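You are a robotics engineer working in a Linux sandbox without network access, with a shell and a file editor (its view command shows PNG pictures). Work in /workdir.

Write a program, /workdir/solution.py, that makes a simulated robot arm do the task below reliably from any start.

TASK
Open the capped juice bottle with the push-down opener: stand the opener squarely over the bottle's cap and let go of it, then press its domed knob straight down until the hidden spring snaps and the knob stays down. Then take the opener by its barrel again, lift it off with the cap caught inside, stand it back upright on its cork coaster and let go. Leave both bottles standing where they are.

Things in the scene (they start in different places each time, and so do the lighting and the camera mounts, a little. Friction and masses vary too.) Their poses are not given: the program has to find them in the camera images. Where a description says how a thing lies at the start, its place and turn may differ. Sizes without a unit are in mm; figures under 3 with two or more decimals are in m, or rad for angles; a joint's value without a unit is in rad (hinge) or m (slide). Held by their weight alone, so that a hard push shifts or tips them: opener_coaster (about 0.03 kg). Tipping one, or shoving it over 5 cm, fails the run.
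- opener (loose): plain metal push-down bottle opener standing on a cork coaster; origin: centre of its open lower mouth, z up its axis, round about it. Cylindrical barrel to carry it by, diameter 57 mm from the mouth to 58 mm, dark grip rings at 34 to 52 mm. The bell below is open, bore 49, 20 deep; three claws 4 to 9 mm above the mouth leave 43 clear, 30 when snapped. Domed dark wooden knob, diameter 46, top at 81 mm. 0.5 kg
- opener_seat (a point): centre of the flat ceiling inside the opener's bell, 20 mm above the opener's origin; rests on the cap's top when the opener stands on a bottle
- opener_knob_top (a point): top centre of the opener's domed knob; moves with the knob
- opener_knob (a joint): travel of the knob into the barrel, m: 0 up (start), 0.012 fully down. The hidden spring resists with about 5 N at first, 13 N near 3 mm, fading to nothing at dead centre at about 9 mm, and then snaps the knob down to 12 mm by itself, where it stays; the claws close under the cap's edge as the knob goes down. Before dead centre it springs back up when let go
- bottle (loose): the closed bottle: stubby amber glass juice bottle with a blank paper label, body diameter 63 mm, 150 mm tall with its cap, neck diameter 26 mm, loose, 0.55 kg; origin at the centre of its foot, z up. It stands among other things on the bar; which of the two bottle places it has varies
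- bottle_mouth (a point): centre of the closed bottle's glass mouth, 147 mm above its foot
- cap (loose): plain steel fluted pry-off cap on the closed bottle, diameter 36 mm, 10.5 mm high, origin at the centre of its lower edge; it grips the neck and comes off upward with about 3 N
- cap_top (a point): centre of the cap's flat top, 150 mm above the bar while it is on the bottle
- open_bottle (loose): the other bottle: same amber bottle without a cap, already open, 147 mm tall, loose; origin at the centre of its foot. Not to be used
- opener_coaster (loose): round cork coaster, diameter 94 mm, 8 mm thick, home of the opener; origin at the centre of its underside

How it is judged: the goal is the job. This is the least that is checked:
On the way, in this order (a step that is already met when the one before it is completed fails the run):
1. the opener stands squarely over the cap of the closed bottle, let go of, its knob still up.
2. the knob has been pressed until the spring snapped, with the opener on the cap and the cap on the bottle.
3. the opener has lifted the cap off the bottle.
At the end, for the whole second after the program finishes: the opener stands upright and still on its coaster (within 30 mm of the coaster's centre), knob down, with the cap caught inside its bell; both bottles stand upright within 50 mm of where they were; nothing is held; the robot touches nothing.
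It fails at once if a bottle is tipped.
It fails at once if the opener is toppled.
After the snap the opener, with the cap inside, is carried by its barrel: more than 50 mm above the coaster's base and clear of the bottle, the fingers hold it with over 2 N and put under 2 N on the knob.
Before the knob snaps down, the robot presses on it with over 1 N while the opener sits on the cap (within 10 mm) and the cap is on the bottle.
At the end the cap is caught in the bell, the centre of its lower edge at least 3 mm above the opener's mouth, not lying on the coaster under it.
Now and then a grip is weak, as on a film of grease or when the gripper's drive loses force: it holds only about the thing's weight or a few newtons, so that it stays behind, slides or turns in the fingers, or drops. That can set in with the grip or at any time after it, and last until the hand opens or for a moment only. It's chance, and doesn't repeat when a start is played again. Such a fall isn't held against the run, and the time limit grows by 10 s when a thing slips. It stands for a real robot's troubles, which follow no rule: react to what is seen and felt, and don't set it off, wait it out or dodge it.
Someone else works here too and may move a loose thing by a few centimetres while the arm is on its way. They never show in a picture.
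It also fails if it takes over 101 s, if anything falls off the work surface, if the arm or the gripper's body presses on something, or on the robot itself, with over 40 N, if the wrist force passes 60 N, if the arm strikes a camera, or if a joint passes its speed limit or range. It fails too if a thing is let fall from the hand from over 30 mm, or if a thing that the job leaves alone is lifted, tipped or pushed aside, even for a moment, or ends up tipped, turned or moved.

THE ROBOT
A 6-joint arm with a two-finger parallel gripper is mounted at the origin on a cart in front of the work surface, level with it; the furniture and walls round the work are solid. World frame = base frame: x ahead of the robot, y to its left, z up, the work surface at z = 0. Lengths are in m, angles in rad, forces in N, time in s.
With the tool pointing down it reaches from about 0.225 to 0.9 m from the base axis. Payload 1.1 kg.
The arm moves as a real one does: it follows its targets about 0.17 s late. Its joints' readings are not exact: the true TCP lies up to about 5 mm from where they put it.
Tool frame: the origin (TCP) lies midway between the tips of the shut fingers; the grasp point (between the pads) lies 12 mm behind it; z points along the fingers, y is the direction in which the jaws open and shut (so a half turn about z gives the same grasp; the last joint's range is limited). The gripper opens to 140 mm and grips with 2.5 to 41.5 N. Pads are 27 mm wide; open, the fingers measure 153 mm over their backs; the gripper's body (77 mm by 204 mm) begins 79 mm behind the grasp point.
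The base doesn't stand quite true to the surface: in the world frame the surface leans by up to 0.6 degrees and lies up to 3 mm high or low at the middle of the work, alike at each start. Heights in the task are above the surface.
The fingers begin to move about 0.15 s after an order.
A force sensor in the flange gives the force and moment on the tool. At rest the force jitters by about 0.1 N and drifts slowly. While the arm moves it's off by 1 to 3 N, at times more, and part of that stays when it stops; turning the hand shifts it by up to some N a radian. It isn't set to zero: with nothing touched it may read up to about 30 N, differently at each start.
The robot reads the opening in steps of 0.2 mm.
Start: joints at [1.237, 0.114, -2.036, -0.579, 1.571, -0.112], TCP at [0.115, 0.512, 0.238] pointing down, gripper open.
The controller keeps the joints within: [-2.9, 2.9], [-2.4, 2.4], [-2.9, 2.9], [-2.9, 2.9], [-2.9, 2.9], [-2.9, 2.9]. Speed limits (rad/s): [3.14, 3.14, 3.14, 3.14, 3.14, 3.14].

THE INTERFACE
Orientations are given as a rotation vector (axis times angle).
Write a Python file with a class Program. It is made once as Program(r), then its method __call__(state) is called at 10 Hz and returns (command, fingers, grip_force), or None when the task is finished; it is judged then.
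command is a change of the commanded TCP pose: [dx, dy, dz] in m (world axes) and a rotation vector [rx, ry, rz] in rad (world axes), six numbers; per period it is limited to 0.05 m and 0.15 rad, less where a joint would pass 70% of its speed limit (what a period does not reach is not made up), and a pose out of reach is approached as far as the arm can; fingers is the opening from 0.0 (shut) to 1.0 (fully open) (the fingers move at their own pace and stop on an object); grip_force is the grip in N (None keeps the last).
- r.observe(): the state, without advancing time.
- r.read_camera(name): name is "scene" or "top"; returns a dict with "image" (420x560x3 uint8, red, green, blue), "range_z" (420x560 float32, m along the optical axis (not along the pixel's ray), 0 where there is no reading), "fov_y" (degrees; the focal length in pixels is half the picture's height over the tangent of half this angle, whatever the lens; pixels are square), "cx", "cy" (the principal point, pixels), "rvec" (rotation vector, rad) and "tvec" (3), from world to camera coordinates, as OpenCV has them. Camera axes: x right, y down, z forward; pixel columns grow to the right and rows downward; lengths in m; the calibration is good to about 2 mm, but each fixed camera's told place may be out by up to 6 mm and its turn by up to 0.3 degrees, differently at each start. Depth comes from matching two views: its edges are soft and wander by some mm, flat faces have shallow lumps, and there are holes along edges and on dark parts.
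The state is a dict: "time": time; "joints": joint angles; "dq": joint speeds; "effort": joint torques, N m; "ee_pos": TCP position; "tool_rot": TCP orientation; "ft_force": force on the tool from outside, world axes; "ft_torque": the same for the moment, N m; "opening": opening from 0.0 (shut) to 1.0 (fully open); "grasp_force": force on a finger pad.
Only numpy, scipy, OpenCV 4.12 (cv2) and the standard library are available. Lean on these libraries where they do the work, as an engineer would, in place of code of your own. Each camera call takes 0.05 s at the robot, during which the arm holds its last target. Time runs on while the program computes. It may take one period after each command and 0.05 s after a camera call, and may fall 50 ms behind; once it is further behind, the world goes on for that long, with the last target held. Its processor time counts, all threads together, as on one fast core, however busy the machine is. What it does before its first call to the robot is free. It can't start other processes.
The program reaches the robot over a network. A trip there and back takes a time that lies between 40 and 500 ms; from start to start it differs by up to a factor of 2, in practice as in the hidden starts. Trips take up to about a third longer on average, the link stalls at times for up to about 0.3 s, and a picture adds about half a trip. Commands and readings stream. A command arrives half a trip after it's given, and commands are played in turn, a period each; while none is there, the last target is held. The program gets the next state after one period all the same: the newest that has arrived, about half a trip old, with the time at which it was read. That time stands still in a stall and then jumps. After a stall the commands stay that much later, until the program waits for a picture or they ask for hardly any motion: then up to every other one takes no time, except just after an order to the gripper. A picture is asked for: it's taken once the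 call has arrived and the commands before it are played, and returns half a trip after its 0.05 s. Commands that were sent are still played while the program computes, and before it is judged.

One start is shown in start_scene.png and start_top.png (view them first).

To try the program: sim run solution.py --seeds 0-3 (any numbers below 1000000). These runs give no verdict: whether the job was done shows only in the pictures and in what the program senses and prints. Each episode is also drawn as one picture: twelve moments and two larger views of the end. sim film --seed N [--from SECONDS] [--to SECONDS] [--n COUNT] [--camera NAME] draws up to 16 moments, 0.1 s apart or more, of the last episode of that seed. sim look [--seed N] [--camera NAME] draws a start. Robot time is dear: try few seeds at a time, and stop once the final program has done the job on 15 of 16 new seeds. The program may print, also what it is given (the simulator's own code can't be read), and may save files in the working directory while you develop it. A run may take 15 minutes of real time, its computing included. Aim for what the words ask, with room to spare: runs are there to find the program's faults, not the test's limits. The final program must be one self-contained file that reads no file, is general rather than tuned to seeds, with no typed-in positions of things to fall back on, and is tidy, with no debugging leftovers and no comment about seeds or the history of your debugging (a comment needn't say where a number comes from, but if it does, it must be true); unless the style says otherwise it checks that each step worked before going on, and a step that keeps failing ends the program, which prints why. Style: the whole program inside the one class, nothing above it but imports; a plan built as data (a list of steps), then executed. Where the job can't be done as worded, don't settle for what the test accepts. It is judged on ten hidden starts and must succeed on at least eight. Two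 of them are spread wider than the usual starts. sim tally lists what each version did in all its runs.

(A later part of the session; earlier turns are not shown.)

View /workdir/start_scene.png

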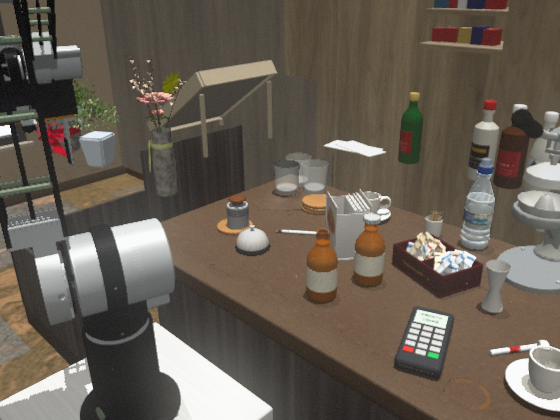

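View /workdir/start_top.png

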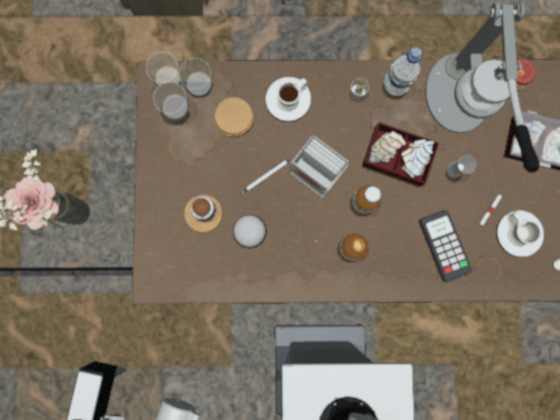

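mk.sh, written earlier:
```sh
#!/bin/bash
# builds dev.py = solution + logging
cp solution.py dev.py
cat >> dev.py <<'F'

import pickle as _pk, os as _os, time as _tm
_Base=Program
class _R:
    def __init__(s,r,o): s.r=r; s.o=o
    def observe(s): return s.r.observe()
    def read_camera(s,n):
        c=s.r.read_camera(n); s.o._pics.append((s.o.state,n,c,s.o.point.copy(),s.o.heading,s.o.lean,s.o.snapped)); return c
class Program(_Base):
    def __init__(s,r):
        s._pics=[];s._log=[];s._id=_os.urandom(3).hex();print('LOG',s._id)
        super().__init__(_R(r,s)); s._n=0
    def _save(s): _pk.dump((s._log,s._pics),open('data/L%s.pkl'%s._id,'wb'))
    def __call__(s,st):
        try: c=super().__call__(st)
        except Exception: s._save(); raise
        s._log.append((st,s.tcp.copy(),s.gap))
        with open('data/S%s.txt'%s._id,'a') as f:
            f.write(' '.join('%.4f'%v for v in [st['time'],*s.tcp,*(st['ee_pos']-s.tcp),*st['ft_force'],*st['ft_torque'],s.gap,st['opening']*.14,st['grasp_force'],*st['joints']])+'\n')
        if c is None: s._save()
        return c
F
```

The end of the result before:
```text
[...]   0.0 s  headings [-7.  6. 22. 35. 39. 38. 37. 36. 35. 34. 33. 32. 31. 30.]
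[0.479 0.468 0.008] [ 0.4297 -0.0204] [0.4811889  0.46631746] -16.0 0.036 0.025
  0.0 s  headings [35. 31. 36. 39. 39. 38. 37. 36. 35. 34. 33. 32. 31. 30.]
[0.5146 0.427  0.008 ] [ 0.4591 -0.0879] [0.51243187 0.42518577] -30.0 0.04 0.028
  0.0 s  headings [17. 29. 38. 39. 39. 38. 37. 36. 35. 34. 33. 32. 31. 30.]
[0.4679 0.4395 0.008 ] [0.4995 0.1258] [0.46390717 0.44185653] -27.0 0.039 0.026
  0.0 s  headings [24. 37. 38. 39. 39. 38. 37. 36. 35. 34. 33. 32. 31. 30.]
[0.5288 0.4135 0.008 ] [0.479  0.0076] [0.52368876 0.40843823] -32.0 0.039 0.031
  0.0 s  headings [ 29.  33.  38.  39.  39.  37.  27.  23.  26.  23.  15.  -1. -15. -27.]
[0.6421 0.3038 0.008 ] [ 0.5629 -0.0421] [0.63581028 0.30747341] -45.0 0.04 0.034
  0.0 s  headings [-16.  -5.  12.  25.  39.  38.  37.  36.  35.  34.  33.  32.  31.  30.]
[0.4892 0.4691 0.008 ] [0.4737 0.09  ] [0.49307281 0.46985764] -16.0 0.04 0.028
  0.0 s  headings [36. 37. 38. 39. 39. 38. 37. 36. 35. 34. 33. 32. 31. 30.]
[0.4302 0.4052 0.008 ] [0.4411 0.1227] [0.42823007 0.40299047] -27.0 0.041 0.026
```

```bash
cd /workdir; ./mk.sh; time sim run dev.py --seeds 0
```

```text
seed 0: ran (50.79 s, 0.05 s of it while the program computed)
  peaks (forces smoothed over 0.04 s; joint_speed as a share of its limit): {'wrist_N': 11.03, 'joint_speed': 0.3}
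  printed:
    LOG a90835
      0.0 s  done: survey
      0.0 s  headings [36. 34. 38. 39. 39. 38. 37. 36. 35. 34. 33. 32. 31. 30.]
      3.9 s  opener [0.5145 0.4271 0.008 ] moved [-0.   0.1  0. ] shift [-2.9 -1.4]
      5.9 s  opener [0.5145 0.4271 0.008 ] moved [-0. -0.  0.] shift [-2.9 -1.2]
      9.3 s  weight [0.0972664  0.16009833 5.8087885 ]
      9.3 s  done: take the opener
     13.0 s  held shift [-3.2 -1.7]
     14.8 s  held shift [-3.3 -1.5]
     14.8 s  off [ 0.1027039  -0.17186419]
     19.4 s  touch at -0.5
     21.7 s  opener [ 0.4587 -0.0879  0.13  ] moved [-0.1 -0.1  0. ] shift [-3.3 -1.5]
     21.7 s  stands off [-0.14021212 -0.08576068]
     21.7 s  done: stand it on the cap
     26.4 s  knob at 1.3
     30.4 s  done: press the knob
     32.3 s  opener [ 0.4587 -0.0882  0.13  ] moved [-0.  -0.3  0. ] shift [-3.3 -1.5]
     34.3 s  opener [ 0.4586 -0.0881  0.13  ] moved [-0.1  0.1  0. ] shift [-3.3 -1.5]
     37.7 s  weight [-0.95051578  1.08638723  7.02500671]
     37.7 s  done: lift it off
     38.9 s  held shift [-3.1 -1.8]
     38.9 s  headings [36. 36. 38. 39. 39. 38. 37. 36. 35. 34. 33. 32. 31. 30.]
     43.6 s  held shift [-3.2 -1.8]
     43.6 s  coaster [0.51232755 0.42493664] [0.51222774 0.42506702]
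     46.8 s  touch at 1.1
     48.6 s  done: stand it on the coaster
     49.1 s  opener [0.5122 0.4259 0.008 ] moved [0.  0.9 0. ] shift [-3.2 -1.8]
     49.1 s  end off [0.00369917 0.86338422]
     49.1 s  done: check the result
seed 0 drawn, picture: /workdir/pics/film_11_0.png
1 run

real	0m43.679s
user	0m0.019s
sys	0m0.007s
```

View /workdir/pics/film_11_0.png

```bash
cd /workdir; cat > sh.sh <<'E'
#!/bin/bash
awk -v a=$2 -v b=$3 '$1>=a&&$1<=b{printf "%.2f zc%.1f z%.1f exy %.1f %.1f F %.1f %.1f %.1f M %.2f %.2f %.2f gap %.1f %.1f g %.1f\n",$1,$4*1000,($4+$7)*1000,$5*1000,$6*1000,$8,$9,$10,$11,$12,$13,$14*1000,$15*1000,$16}' data/S$1.txt
E
chmod +x sh.sh; ./sh.sh a90835 6 9.5; echo; ./sh.sh a90835 18.7 20.6; echo; ./sh.sh a90835 25.8 30; echo; ./sh.sh a90835 34.5 38.9
```

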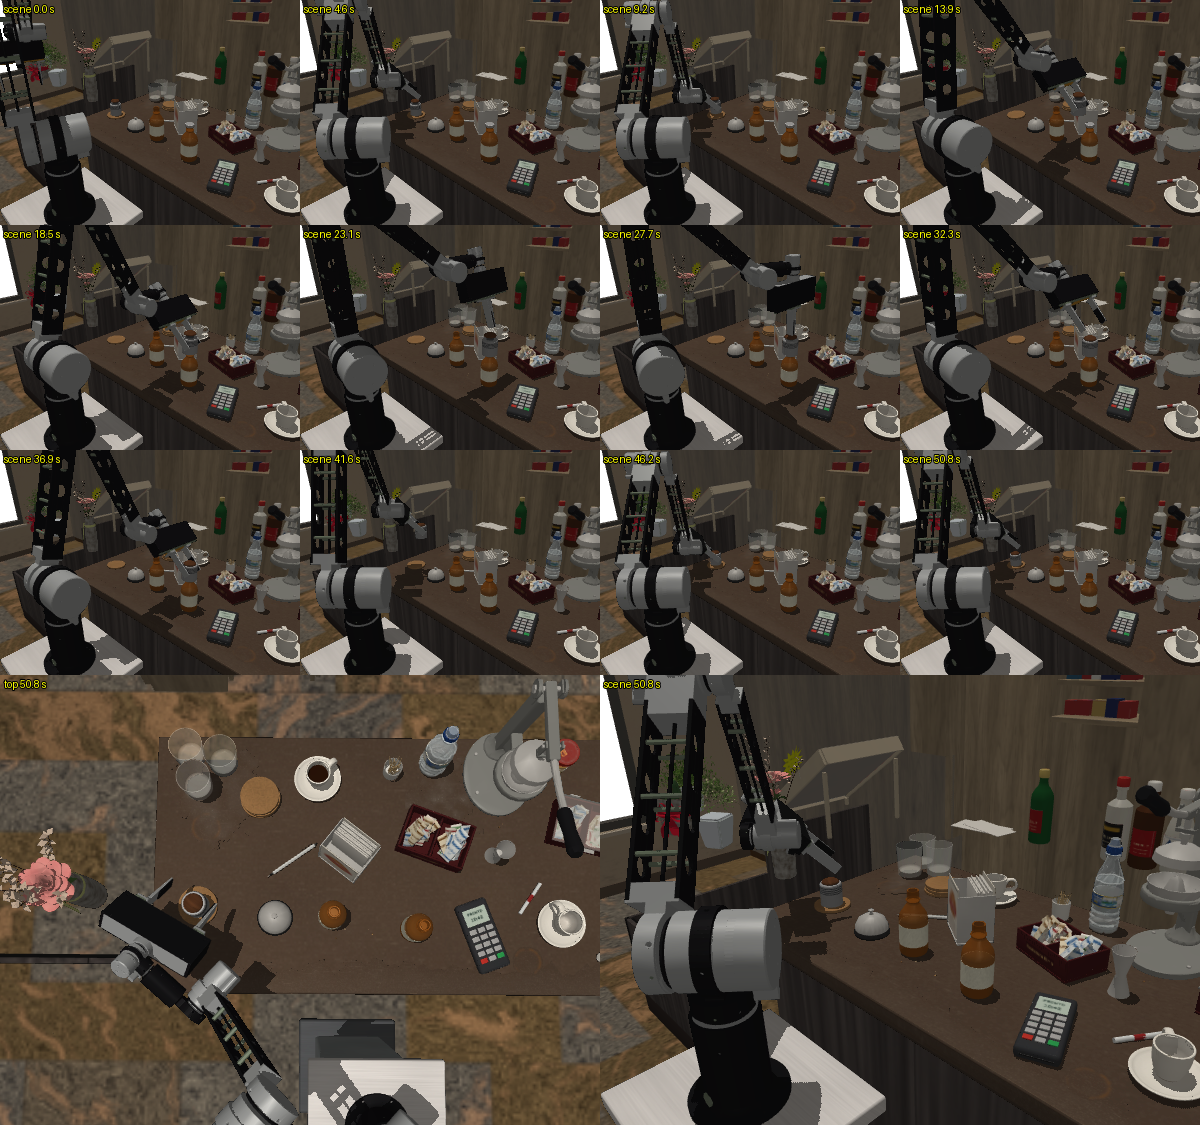

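```text
6.22 zc34.4 z34.8 exy 0.2 0.1 F 10.4 9.1 -22.7 M 0.58 0.82 0.31 gap 87.0 105.1 g 0.0
6.33 zc34.4 z34.7 exy 0.1 0.1 F 10.5 9.1 -22.4 M 0.56 0.81 0.32 gap 71.0 105.1 g 0.0
6.42 zc34.4 z34.6 exy 0.1 0.1 F 10.4 9.3 -22.8 M 0.57 0.81 0.31 gap 68.0 105.1 g 0.0
6.53 zc34.4 z34.6 exy 0.1 0.1 F 10.5 9.3 -22.7 M 0.56 0.82 0.31 gap 65.0 103.5 g 0.0
6.62 zc34.4 z34.6 exy 0.1 0.2 F 10.3 9.3 -22.4 M 0.56 0.80 0.30 gap 62.0 88.6 g 0.0
6.72 zc34.4 z34.6 exy 0.1 0.3 F 10.9 9.3 -22.3 M 0.57 0.82 0.31 gap 59.0 72.8 g 0.0
6.82 zc34.4 z34.7 exy 0.1 0.3 F 10.6 9.5 -22.7 M 0.56 0.80 0.31 gap 56.0 67.9 g 0.0
6.92 zc34.4 z34.7 exy 0.1 0.3 F 10.5 9.6 -22.7 M 0.56 0.82 0.30 gap 53.0 64.2 g 0.0
7.03 zc34.4 z34.6 exy 0.1 0.3 F 10.6 9.2 -22.6 M 0.57 0.82 0.31 gap 37.0 60.8 g 0.0
7.12 zc34.4 z34.7 exy 0.1 0.4 F 11.2 10.6 -22.7 M 0.81 0.69 0.56 gap 37.0 58.2 g 1.0
7.22 zc34.4 z34.7 exy 0.1 0.4 F 10.0 8.9 -22.2 M 0.53 0.83 0.20 gap 37.0 56.3 g 34.9
7.33 zc34.4 z34.7 exy 0.1 0.4 F 10.1 8.9 -22.4 M 0.53 0.80 0.21 gap 37.0 56.3 g 34.9
7.42 zc34.4 z34.7 exy 0.1 0.4 F 10.0 8.9 -22.5 M 0.53 0.80 0.21 gap 37.0 56.3 g 34.9
7.53 zc34.4 z34.7 exy 0.1 0.4 F 10.2 8.8 -22.3 M 0.53 0.79 0.21 gap 37.0 56.3 g 34.9
7.62 zc34.4 z34.7 exy 0.1 0.4 F 10.1 8.9 -22.5 M 0.52 0.79 0.21 gap 37.0 56.3 g 34.9
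7.72 zc34.4 z34.7 exy 0.1 0.4 F 10.4 8.9 -22.2 M 0.52 0.80 0.22 gap 37.0 56.3 g 34.9
7.83 zc34.4 z34.7 exy 0.1 0.4 F 10.2 9.0 -22.0 M 0.55 0.72 0.24 gap 37.0 56.3 g 34.9
7.91 zc34.4 z34.7 exy 0.1 0.4 F 10.2 8.9 -22.1 M 0.54 0.74 0.23 gap 37.0 56.3 g 34.9
8.03 zc35.0 z34.7 exy 0.1 0.4 F 10.4 9.0 -21.7 M 0.56 0.70 0.26 gap 37.0 56.3 g 34.9
8.11 zc36.7 z34.7 exy 0.1 0.4 F 10.5 9.2 -21.9 M 0.56 0.69 0.26 gap 37.0 56.3 g 34.9
8.22 zc39.1 z34.7 exy 0.1 0.4 F 10.3 9.1 -21.6 M 0.55 0.70 0.25 gap 37.0 56.3 g 34.9
8.32 zc41.8 z34.8 exy 0.1 0.4 F 10.5 9.1 -21.3 M 0.58 0.61 0.29 gap 37.0 56.3 g 34.9
8.43 zc44.2 z34.8 exy -0.0 0.4 F 11.0 9.5 -24.0 M 0.79 0.82 0.38 gap 37.0 56.3 g 34.9
8.52 zc45.8 z34.9 exy -0.6 0.2 F 10.5 9.8 -27.7 M 0.92 1.38 0.32 gap 37.0 56.3 g 34.9
8.62 zc46.4 z37.0 exy -1.0 -0.2 F 10.5 8.3 -28.3 M 0.90 1.38 0.29 gap 37.0 56.3 g 34.9
8.72 zc46.4 z40.5 exy -0.5 0.1 F 11.1 9.3 -27.2 M 0.89 1.37 0.30 gap 37.0 56.3 g 34.9
8.82 zc46.4 z43.4 exy -0.2 0.3 F 10.3 9.6 -28.3 M 0.89 1.36 0.31 gap 37.0 56.3 g 34.9
8.93 zc46.4 z45.5 exy -0.1 0.3 F 10.2 9.2 -27.2 M 0.89 1.37 0.31 gap 37.0 56.3 g 34.9
9.03 zc46.4 z46.2 exy -0.1 0.3 F 10.2 9.0 -27.5 M 0.87 1.39 0.30 gap 37.0 56.3 g 34.9
9.12 zc46.4 z46.3 exy -0.1 0.3 F 10.1 8.8 -27.9 M 0.88 1.39 0.30 gap 37.0 56.3 g 34.9
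9.22 zc46.4 z46.3 exy -0.1 0.2 F 10.1 8.8 -27.9 M 0.88 1.38 0.30 gap 37.0 56.3 g 34.9
9.32 zc51.1 z46.4 exy -0.1 0.2 F 10.2 9.2 -27.7 M 0.89 1.38 0.30 gap 37.0 56.3 g 34.9
9.43 zc64.6 z46.5 exy -0.1 0.2 F 10.2 9.1 -27.6 M 0.90 1.38 0.30 gap 37.0 56.3 g 34.9

18.72 zc157.7 z161.7 exy 0.1 0.2 F 7.1 7.3 -27.0 M 1.87 0.02 0.26 gap 37.0 56.3 g 34.9
18.82 zc156.8 z160.8 exy 0.1 0.2 F 7.2 7.6 -27.1 M 1.88 0.02 0.25 gap 37.0 56.3 g 34.9
18.93 zc155.8 z159.8 exy 0.1 0.2 F 7.6 7.0 -27.1 M 1.89 0.01 0.26 gap 37.0 56.3 g 34.9
19.02 zc154.8 z158.8 exy 0.1 0.2 F 7.3 6.8 -27.3 M 1.88 0.01 0.26 gap 37.0 56.3 g 34.9
19.12 zc153.9 z157.9 exy 0.1 0.2 F 7.3 6.7 -26.8 M 1.88 0.01 0.27 gap 37.0 56.3 g 34.9
19.23 zc152.9 z156.9 exy 0.1 0.2 F 7.3 7.4 -26.7 M 1.88 0.01 0.26 gap 37.0 56.3 g 34.9
19.32 zc152.0 z156.0 exy 0.1 0.2 F 7.1 7.3 -26.7 M 1.79 0.03 0.24 gap 37.0 56.3 g 34.9
19.43 zc153.0 z156.0 exy 0.7 -0.0 F 6.2 7.8 -22.1 M 1.27 0.17 0.13 gap 37.0 56.3 g 34.9
19.52 zc155.0 z156.0 exy 1.3 -0.2 F 5.6 8.1 -17.5 M 0.81 0.32 0.04 gap 37.0 56.3 g 34.9
19.62 zc156.0 z156.1 exy 1.9 -0.5 F 4.8 9.2 -13.2 M 0.27 0.52 -0.08 gap 37.0 56.3 g 34.9
19.72 zc156.0 z156.1 exy 2.1 -0.7 F 4.3 9.0 -11.7 M 0.17 0.57 -0.11 gap 105.0 56.3 g 34.9
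19.82 zc156.0 z156.1 exy 1.9 -0.6 F 4.9 8.4 -15.3 M 0.51 0.44 -0.02 gap 105.0 56.3 g 34.9
19.93 zc156.0 z156.1 exy 1.3 -0.2 F 8.5 6.8 -20.2 M 0.95 -0.15 0.42 gap 105.0 56.3 g 34.9
20.03 zc156.0 z156.0 exy 0.6 0.1 F 8.4 7.0 -22.2 M 1.16 -0.15 0.40 gap 105.0 57.1 g 0.8
20.12 zc156.0 z155.7 exy 0.1 0.2 F 7.3 7.4 -22.3 M 1.24 0.03 0.27 gap 105.0 71.4 g 0.0
20.23 zc156.0 z155.9 exy 0.1 0.2 F 7.3 7.6 -22.5 M 1.24 0.03 0.28 gap 105.0 92.5 g 0.0
20.32 zc158.5 z155.9 exy 0.1 0.2 F 7.6 7.5 -22.5 M 1.23 0.02 0.26 gap 105.0 103.5 g 0.0
20.43 zc165.9 z156.0 exy 0.1 0.2 F 7.4 7.2 -22.7 M 1.23 0.02 0.26 gap 105.0 104.9 g 0.0
20.52 zc177.2 z156.1 exy 0.1 0.2 F 7.6 7.3 -22.4 M 1.23 0.02 0.27 gap 105.0 105.1 g 0.0

25.86 zc211.6 z215.6 exy 0.0 0.2 F 7.1 6.3 -25.5 M 0.24 -0.00 0.07 gap 0.0 0.4 g 0.0
25.96 zc210.9 z214.9 exy 0.1 0.2 F 7.1 5.9 -25.4 M 0.24 -0.01 0.06 gap 0.0 0.4 g 0.0
26.07 zc210.0 z214.0 exy 0.1 0.2 F 7.1 5.9 -25.0 M 0.25 -0.01 0.07 gap 0.0 0.4 g 0.0
26.17 zc209.1 z213.1 exy 0.1 0.2 F 7.2 6.0 -25.8 M 0.25 -0.02 0.07 gap 0.0 0.4 g 0.0
26.27 zc208.4 z212.4 exy 0.3 0.1 F 6.1 6.1 -23.5 M 0.29 0.12 0.07 gap 0.0 0.4 g 1.2
26.37 zc208.3 z212.2 exy 0.7 -0.0 F 6.0 6.0 -22.1 M 0.32 0.21 0.07 gap 0.0 0.4 g 1.9
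26.47 zc208.1 z211.9 exy 1.0 -0.1 F 5.9 6.4 -20.0 M 0.35 0.28 0.07 gap 0.0 0.4 g 2.9
26.57 zc207.7 z211.5 exy 1.4 -0.3 F 5.4 6.4 -18.5 M 0.37 0.33 0.07 gap 0.0 0.4 g 3.7
26.66 zc207.2 z211.3 exy 1.8 -0.4 F 5.2 7.0 -17.4 M 0.37 0.36 0.08 gap 0.0 0.4 g 4.2
26.77 zc206.5 z211.1 exy 2.0 -0.4 F 5.3 6.4 -17.4 M 0.38 0.39 0.07 gap 0.0 0.4 g 4.4
26.86 zc205.8 z211.0 exy 2.1 -0.5 F 4.9 6.6 -16.9 M 0.37 0.40 0.08 gap 0.0 0.4 g 4.5
26.92 zc205.1 z210.9 exy 2.2 -0.5 F 5.1 6.6 -16.8 M 0.38 0.40 0.07 gap 0.0 0.4 g 4.7
26.92 zc204.3 z210.9 exy 2.2 -0.5 F 5.1 6.6 -16.8 M 0.38 0.40 0.07 gap 0.0 0.4 g 4.7
27.17 zc203.6 z210.1 exy 2.5 -0.6 F 5.0 6.7 -15.6 M 0.40 0.43 0.07 gap 0.0 0.4 g 5.2
27.26 zc203.0 z210.0 exy 2.6 -0.6 F 5.3 7.0 -15.6 M 0.41 0.43 0.07 gap 0.0 0.4 g 5.3
27.36 zc202.5 z209.8 exy 2.7 -0.7 F 5.1 6.9 -15.5 M 0.41 0.44 0.07 gap 0.0 0.4 g 5.4
27.45 zc202.1 z209.3 exy 2.7 -0.7 F 5.2 6.9 -15.0 M 0.42 0.44 0.08 gap 0.0 0.4 g 5.4
27.57 zc201.9 z208.5 exy 2.6 -0.6 F 5.3 7.0 -15.4 M 0.41 0.42 0.07 gap 0.0 0.4 g 5.1
27.67 zc201.8 z207.3 exy 2.3 -0.5 F 5.1 7.1 -17.3 M 0.41 0.37 0.08 gap 0.0 0.4 g 4.3
27.77 zc201.8 z205.7 exy 1.5 -0.3 F 6.0 7.1 -20.1 M 0.40 0.28 0.07 gap 0.0 0.4 g 2.8
27.85 zc201.8 z203.9 exy 0.4 0.2 F 6.1 6.7 -24.8 M 0.39 0.08 0.08 gap 0.0 0.4 g 0.4
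27.97 zc201.8 z201.9 exy -0.5 0.5 F 6.9 5.9 -26.2 M 0.24 -0.01 0.07 gap 0.0 0.4 g 0.0
28.07 zc201.8 z201.7 exy -0.3 0.4 F 7.1 6.1 -25.4 M 0.24 -0.00 0.07 gap 0.0 0.4 g 0.0
28.17 zc201.8 z201.8 exy -0.1 0.3 F 7.3 6.4 -25.7 M 0.24 -0.01 0.08 gap 0.0 0.4 g 0.0
28.27 zc201.8 z201.8 exy -0.0 0.3 F 7.0 6.3 -26.2 M 0.23 -0.01 0.07 gap 0.0 0.4 g 0.0
28.37 zc202.2 z201.8 exy -0.0 0.3 F 6.9 6.2 -25.9 M 0.25 -0.01 0.08 gap 0.0 0.4 g 0.0
28.42 zc203.4 z201.8 exy -0.0 0.2 F 6.8 6.4 -25.6 M 0.25 0.00 0.09 gap 0.0 0.4 g 0.0
28.42 zc205.0 z201.8 exy -0.0 0.2 F 6.8 6.4 -25.6 M 0.25 0.00 0.09 gap 0.0 0.4 g 0.0
28.42 zc206.6 z201.7 exy -0.0 0.2 F 6.8 6.4 -25.6 M 0.25 0.00 0.09 gap 0.0 0.4 g 0.0
28.77 zc207.8 z201.8 exy -0.0 0.2 F 7.0 6.4 -26.0 M 0.25 -0.01 0.08 gap 0.0 0.4 g 0.0
28.87 zc208.3 z201.8 exy -0.0 0.2 F 7.3 6.4 -25.8 M 0.25 -0.01 0.08 gap 0.0 0.4 g 0.0
28.97 zc208.3 z201.8 exy -0.0 0.2 F 7.4 6.2 -25.9 M 0.25 -0.03 0.07 gap 0.0 0.4 g 0.0
29.07 zc208.3 z202.2 exy -0.5 0.4 F 7.5 6.0 -26.2 M 0.25 -0.01 0.07 gap 0.0 0.4 g 0.0
29.17 zc208.3 z203.9 exy -0.3 0.3 F 7.7 5.5 -26.3 M 0.24 -0.00 0.07 gap 0.0 0.4 g 0.0
29.27 zc208.3 z205.9 exy -0.1 0.2 F 7.3 5.9 -26.3 M 0.25 -0.01 0.07 gap 0.0 0.4 g 0.0
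29.37 zc208.3 z207.4 exy 0.1 0.2 F 7.2 5.9 -26.1 M 0.25 -0.01 0.06 gap 0.0 0.4 g 0.0
29.47 zc208.3 z208.1 exy 0.1 0.2 F 7.2 6.3 -26.3 M 0.26 0.00 0.08 gap 0.0 0.4 g 0.0
29.56 zc208.3 z208.3 exy 0.1 0.2 F 7.0 6.2 -26.8 M 0.25 0.00 0.07 gap 0.0 0.4 g 0.0
29.68 zc208.3 z208.3 exy 0.0 0.2 F 7.1 6.1 -26.7 M 0.25 -0.00 0.06 gap 0.0 0.4 g 0.0
29.77 zc208.3 z208.4 exy 0.0 0.2 F 7.1 6.3 -26.6 M 0.25 -0.01 0.08 gap 0.0 0.4 g 0.0
29.87 zc210.9 z208.3 exy 0.0 0.2 F 7.1 6.2 -26.6 M 0.25 -0.02 0.07 gap 0.0 0.4 g 0.0
29.96 zc217.9 z208.4 exy 0.1 0.2 F 7.3 6.3 -26.7 M 0.25 -0.01 0.07 gap 0.0 0.4 g 0.0

34.62 zc156.4 z156.7 exy 0.2 0.1 F 7.2 7.3 -22.1 M 1.22 0.03 0.26 gap 87.0 105.1 g 0.0
34.72 zc156.4 z156.6 exy 0.2 0.1 F 7.3 7.2 -21.8 M 1.22 0.03 0.26 gap 71.0 105.1 g 0.0
34.83 zc156.4 z156.6 exy 0.1 0.1 F 7.5 7.4 -21.8 M 1.23 0.01 0.26 gap 68.0 105.1 g 0.0
34.92 zc156.4 z156.6 exy 0.1 0.1 F 7.7 7.3 -22.0 M 1.22 0.03 0.26 gap 65.0 103.5 g 0.0
35.02 zc156.4 z156.6 exy 0.1 0.1 F 7.6 7.4 -22.0 M 1.22 0.04 0.26 gap 62.0 88.6 g 0.0
35.12 zc156.4 z156.6 exy 0.1 0.1 F 7.4 7.2 -22.2 M 1.22 0.02 0.26 gap 59.0 72.8 g 0.0
35.23 zc156.4 z156.6 exy 0.1 0.1 F 7.5 7.5 -21.9 M 1.23 0.02 0.25 gap 56.0 67.7 g 0.0
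35.33 zc156.4 z156.6 exy 0.1 0.1 F 7.3 7.2 -22.0 M 1.22 0.02 0.26 gap 53.0 65.0 g 0.0
35.42 zc156.4 z156.6 exy 0.1 0.1 F 7.4 7.1 -22.0 M 1.22 0.03 0.26 gap 37.0 62.1 g 0.0
35.53 zc156.4 z156.6 exy 0.1 0.1 F 9.1 6.9 -22.5 M 1.27 -0.26 0.53 gap 37.0 58.6 g 1.0
35.62 zc156.4 z156.6 exy 0.0 0.0 F 6.3 7.7 -20.8 M 1.12 0.11 0.16 gap 37.0 56.7 g 13.8
35.73 zc156.4 z156.7 exy 0.1 0.0 F 7.0 8.0 -20.8 M 1.15 0.13 0.15 gap 37.0 56.3 g 34.9
35.83 zc156.4 z156.7 exy 0.0 0.0 F 6.2 8.0 -21.0 M 1.14 0.14 0.15 gap 37.0 56.3 g 34.9
35.91 zc156.4 z156.7 exy 0.0 0.0 F 6.3 7.7 -20.9 M 1.14 0.14 0.14 gap 37.0 56.3 g 34.9
36.02 zc156.4 z156.7 exy 0.0 0.0 F 6.2 7.6 -20.5 M 1.14 0.14 0.14 gap 37.0 56.3 g 34.9
36.13 zc156.4 z156.7 exy 0.1 0.0 F 6.3 7.7 -20.7 M 1.14 0.14 0.14 gap 37.0 56.3 g 34.9
36.23 zc156.4 z156.7 exy 0.0 0.0 F 6.5 7.9 -20.6 M 1.14 0.15 0.14 gap 37.0 56.3 g 34.9
36.33 zc156.4 z156.6 exy 0.0 0.0 F 6.3 7.8 -20.7 M 1.13 0.14 0.14 gap 37.0 56.3 g 34.9
36.43 zc157.0 z156.7 exy 0.0 0.0 F 6.5 7.8 -20.7 M 1.14 0.15 0.15 gap 37.0 56.3 g 34.9
36.52 zc158.7 z156.7 exy 0.0 0.0 F 6.3 7.8 -20.7 M 1.14 0.14 0.14 gap 37.0 56.3 g 34.9
36.62 zc161.1 z156.7 exy 0.0 0.0 F 6.2 8.0 -20.6 M 1.13 0.15 0.15 gap 37.0 56.3 g 34.9
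36.73 zc163.8 z156.7 exy 0.0 0.0 F 6.4 7.8 -20.5 M 1.10 0.14 0.15 gap 37.0 56.3 g 34.9
36.81 zc166.2 z156.7 exy -0.2 0.0 F 8.2 6.9 -22.7 M 1.29 -0.15 0.38 gap 37.0 56.3 g 34.9
36.92 zc167.8 z156.8 exy -1.4 0.4 F 8.3 7.6 -27.6 M 1.93 -0.07 0.32 gap 37.0 56.3 g 34.9
37.02 zc168.4 z158.8 exy -1.9 0.5 F 8.5 7.4 -29.2 M 2.11 -0.07 0.33 gap 37.0 56.3 g 34.9
37.12 zc168.4 z162.0 exy -1.4 0.3 F 7.5 6.7 -27.4 M 1.91 -0.06 0.30 gap 37.0 56.3 g 34.9
37.21 zc168.4 z165.0 exy -0.5 0.3 F 7.8 6.5 -27.5 M 1.90 -0.02 0.29 gap 37.0 56.3 g 34.9
37.33 zc168.4 z167.3 exy -0.3 0.2 F 7.4 6.8 -27.6 M 1.89 0.03 0.27 gap 37.0 56.3 g 34.9
37.43 zc168.4 z168.1 exy -0.2 0.2 F 7.5 6.9 -27.6 M 1.90 0.01 0.26 gap 37.0 56.3 g 34.9
37.52 zc168.4 z168.2 exy -0.2 0.1 F 7.4 6.8 -27.7 M 1.90 0.02 0.27 gap 37.0 56.3 g 34.9
37.63 zc168.4 z168.3 exy -0.1 0.1 F 7.6 6.8 -27.7 M 1.90 0.00 0.26 gap 37.0 56.3 g 34.9
37.73 zc170.1 z168.4 exy -0.1 0.1 F 7.4 6.8 -27.7 M 1.91 0.02 0.25 gap 37.0 56.3 g 34.9
37.83 zc174.7 z168.5 exy -0.0 0.1 F 7.4 6.9 -28.0 M 1.90 0.02 0.25 gap 37.0 56.3 g 34.9
37.93 zc181.3 z168.5 exy -0.0 0.1 F 7.2 6.8 -27.8 M 1.92 0.02 0.26 gap 37.0 56.3 g 34.9
38.03 zc188.6 z168.9 exy -0.1 0.1 F 7.0 7.3 -28.0 M 1.94 0.01 0.26 gap 37.0 56.3 g 34.9
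38.13 zc195.2 z170.9 exy -0.2 0.1 F 6.7 6.9 -28.2 M 1.95 0.02 0.25 gap 37.0 56.3 g 34.9
38.23 zc199.8 z175.1 exy -0.2 0.1 F 6.7 6.9 -27.8 M 1.94 0.01 0.26 gap 37.0 56.3 g 34.9
38.33 zc201.4 z182.2 exy 0.1 0.1 F 7.8 7.4 -27.6 M 1.92 0.02 0.27 gap 37.0 56.3 g 34.9
38.42 zc201.4 z188.7 exy 0.2 0.1 F 7.2 6.6 -27.0 M 1.91 0.01 0.25 gap 37.0 56.3 g 34.9
38.53 zc201.4 z195.5 exy 0.3 0.1 F 7.2 7.4 -27.0 M 1.91 0.03 0.26 gap 37.0 56.3 g 34.9
38.62 zc201.4 z199.3 exy 0.3 0.2 F 6.9 7.0 -28.2 M 1.90 0.03 0.26 gap 37.0 56.3 g 34.9
38.72 zc201.4 z201.0 exy 0.2 0.2 F 7.3 7.6 -27.6 M 1.90 0.02 0.26 gap 37.0 56.3 g 34.9
38.83 zc201.4 z201.2 exy -0.0 0.2 F 7.3 7.5 -28.1 M 1.93 0.02 0.25 gap 37.0 56.3 g 34.9
```

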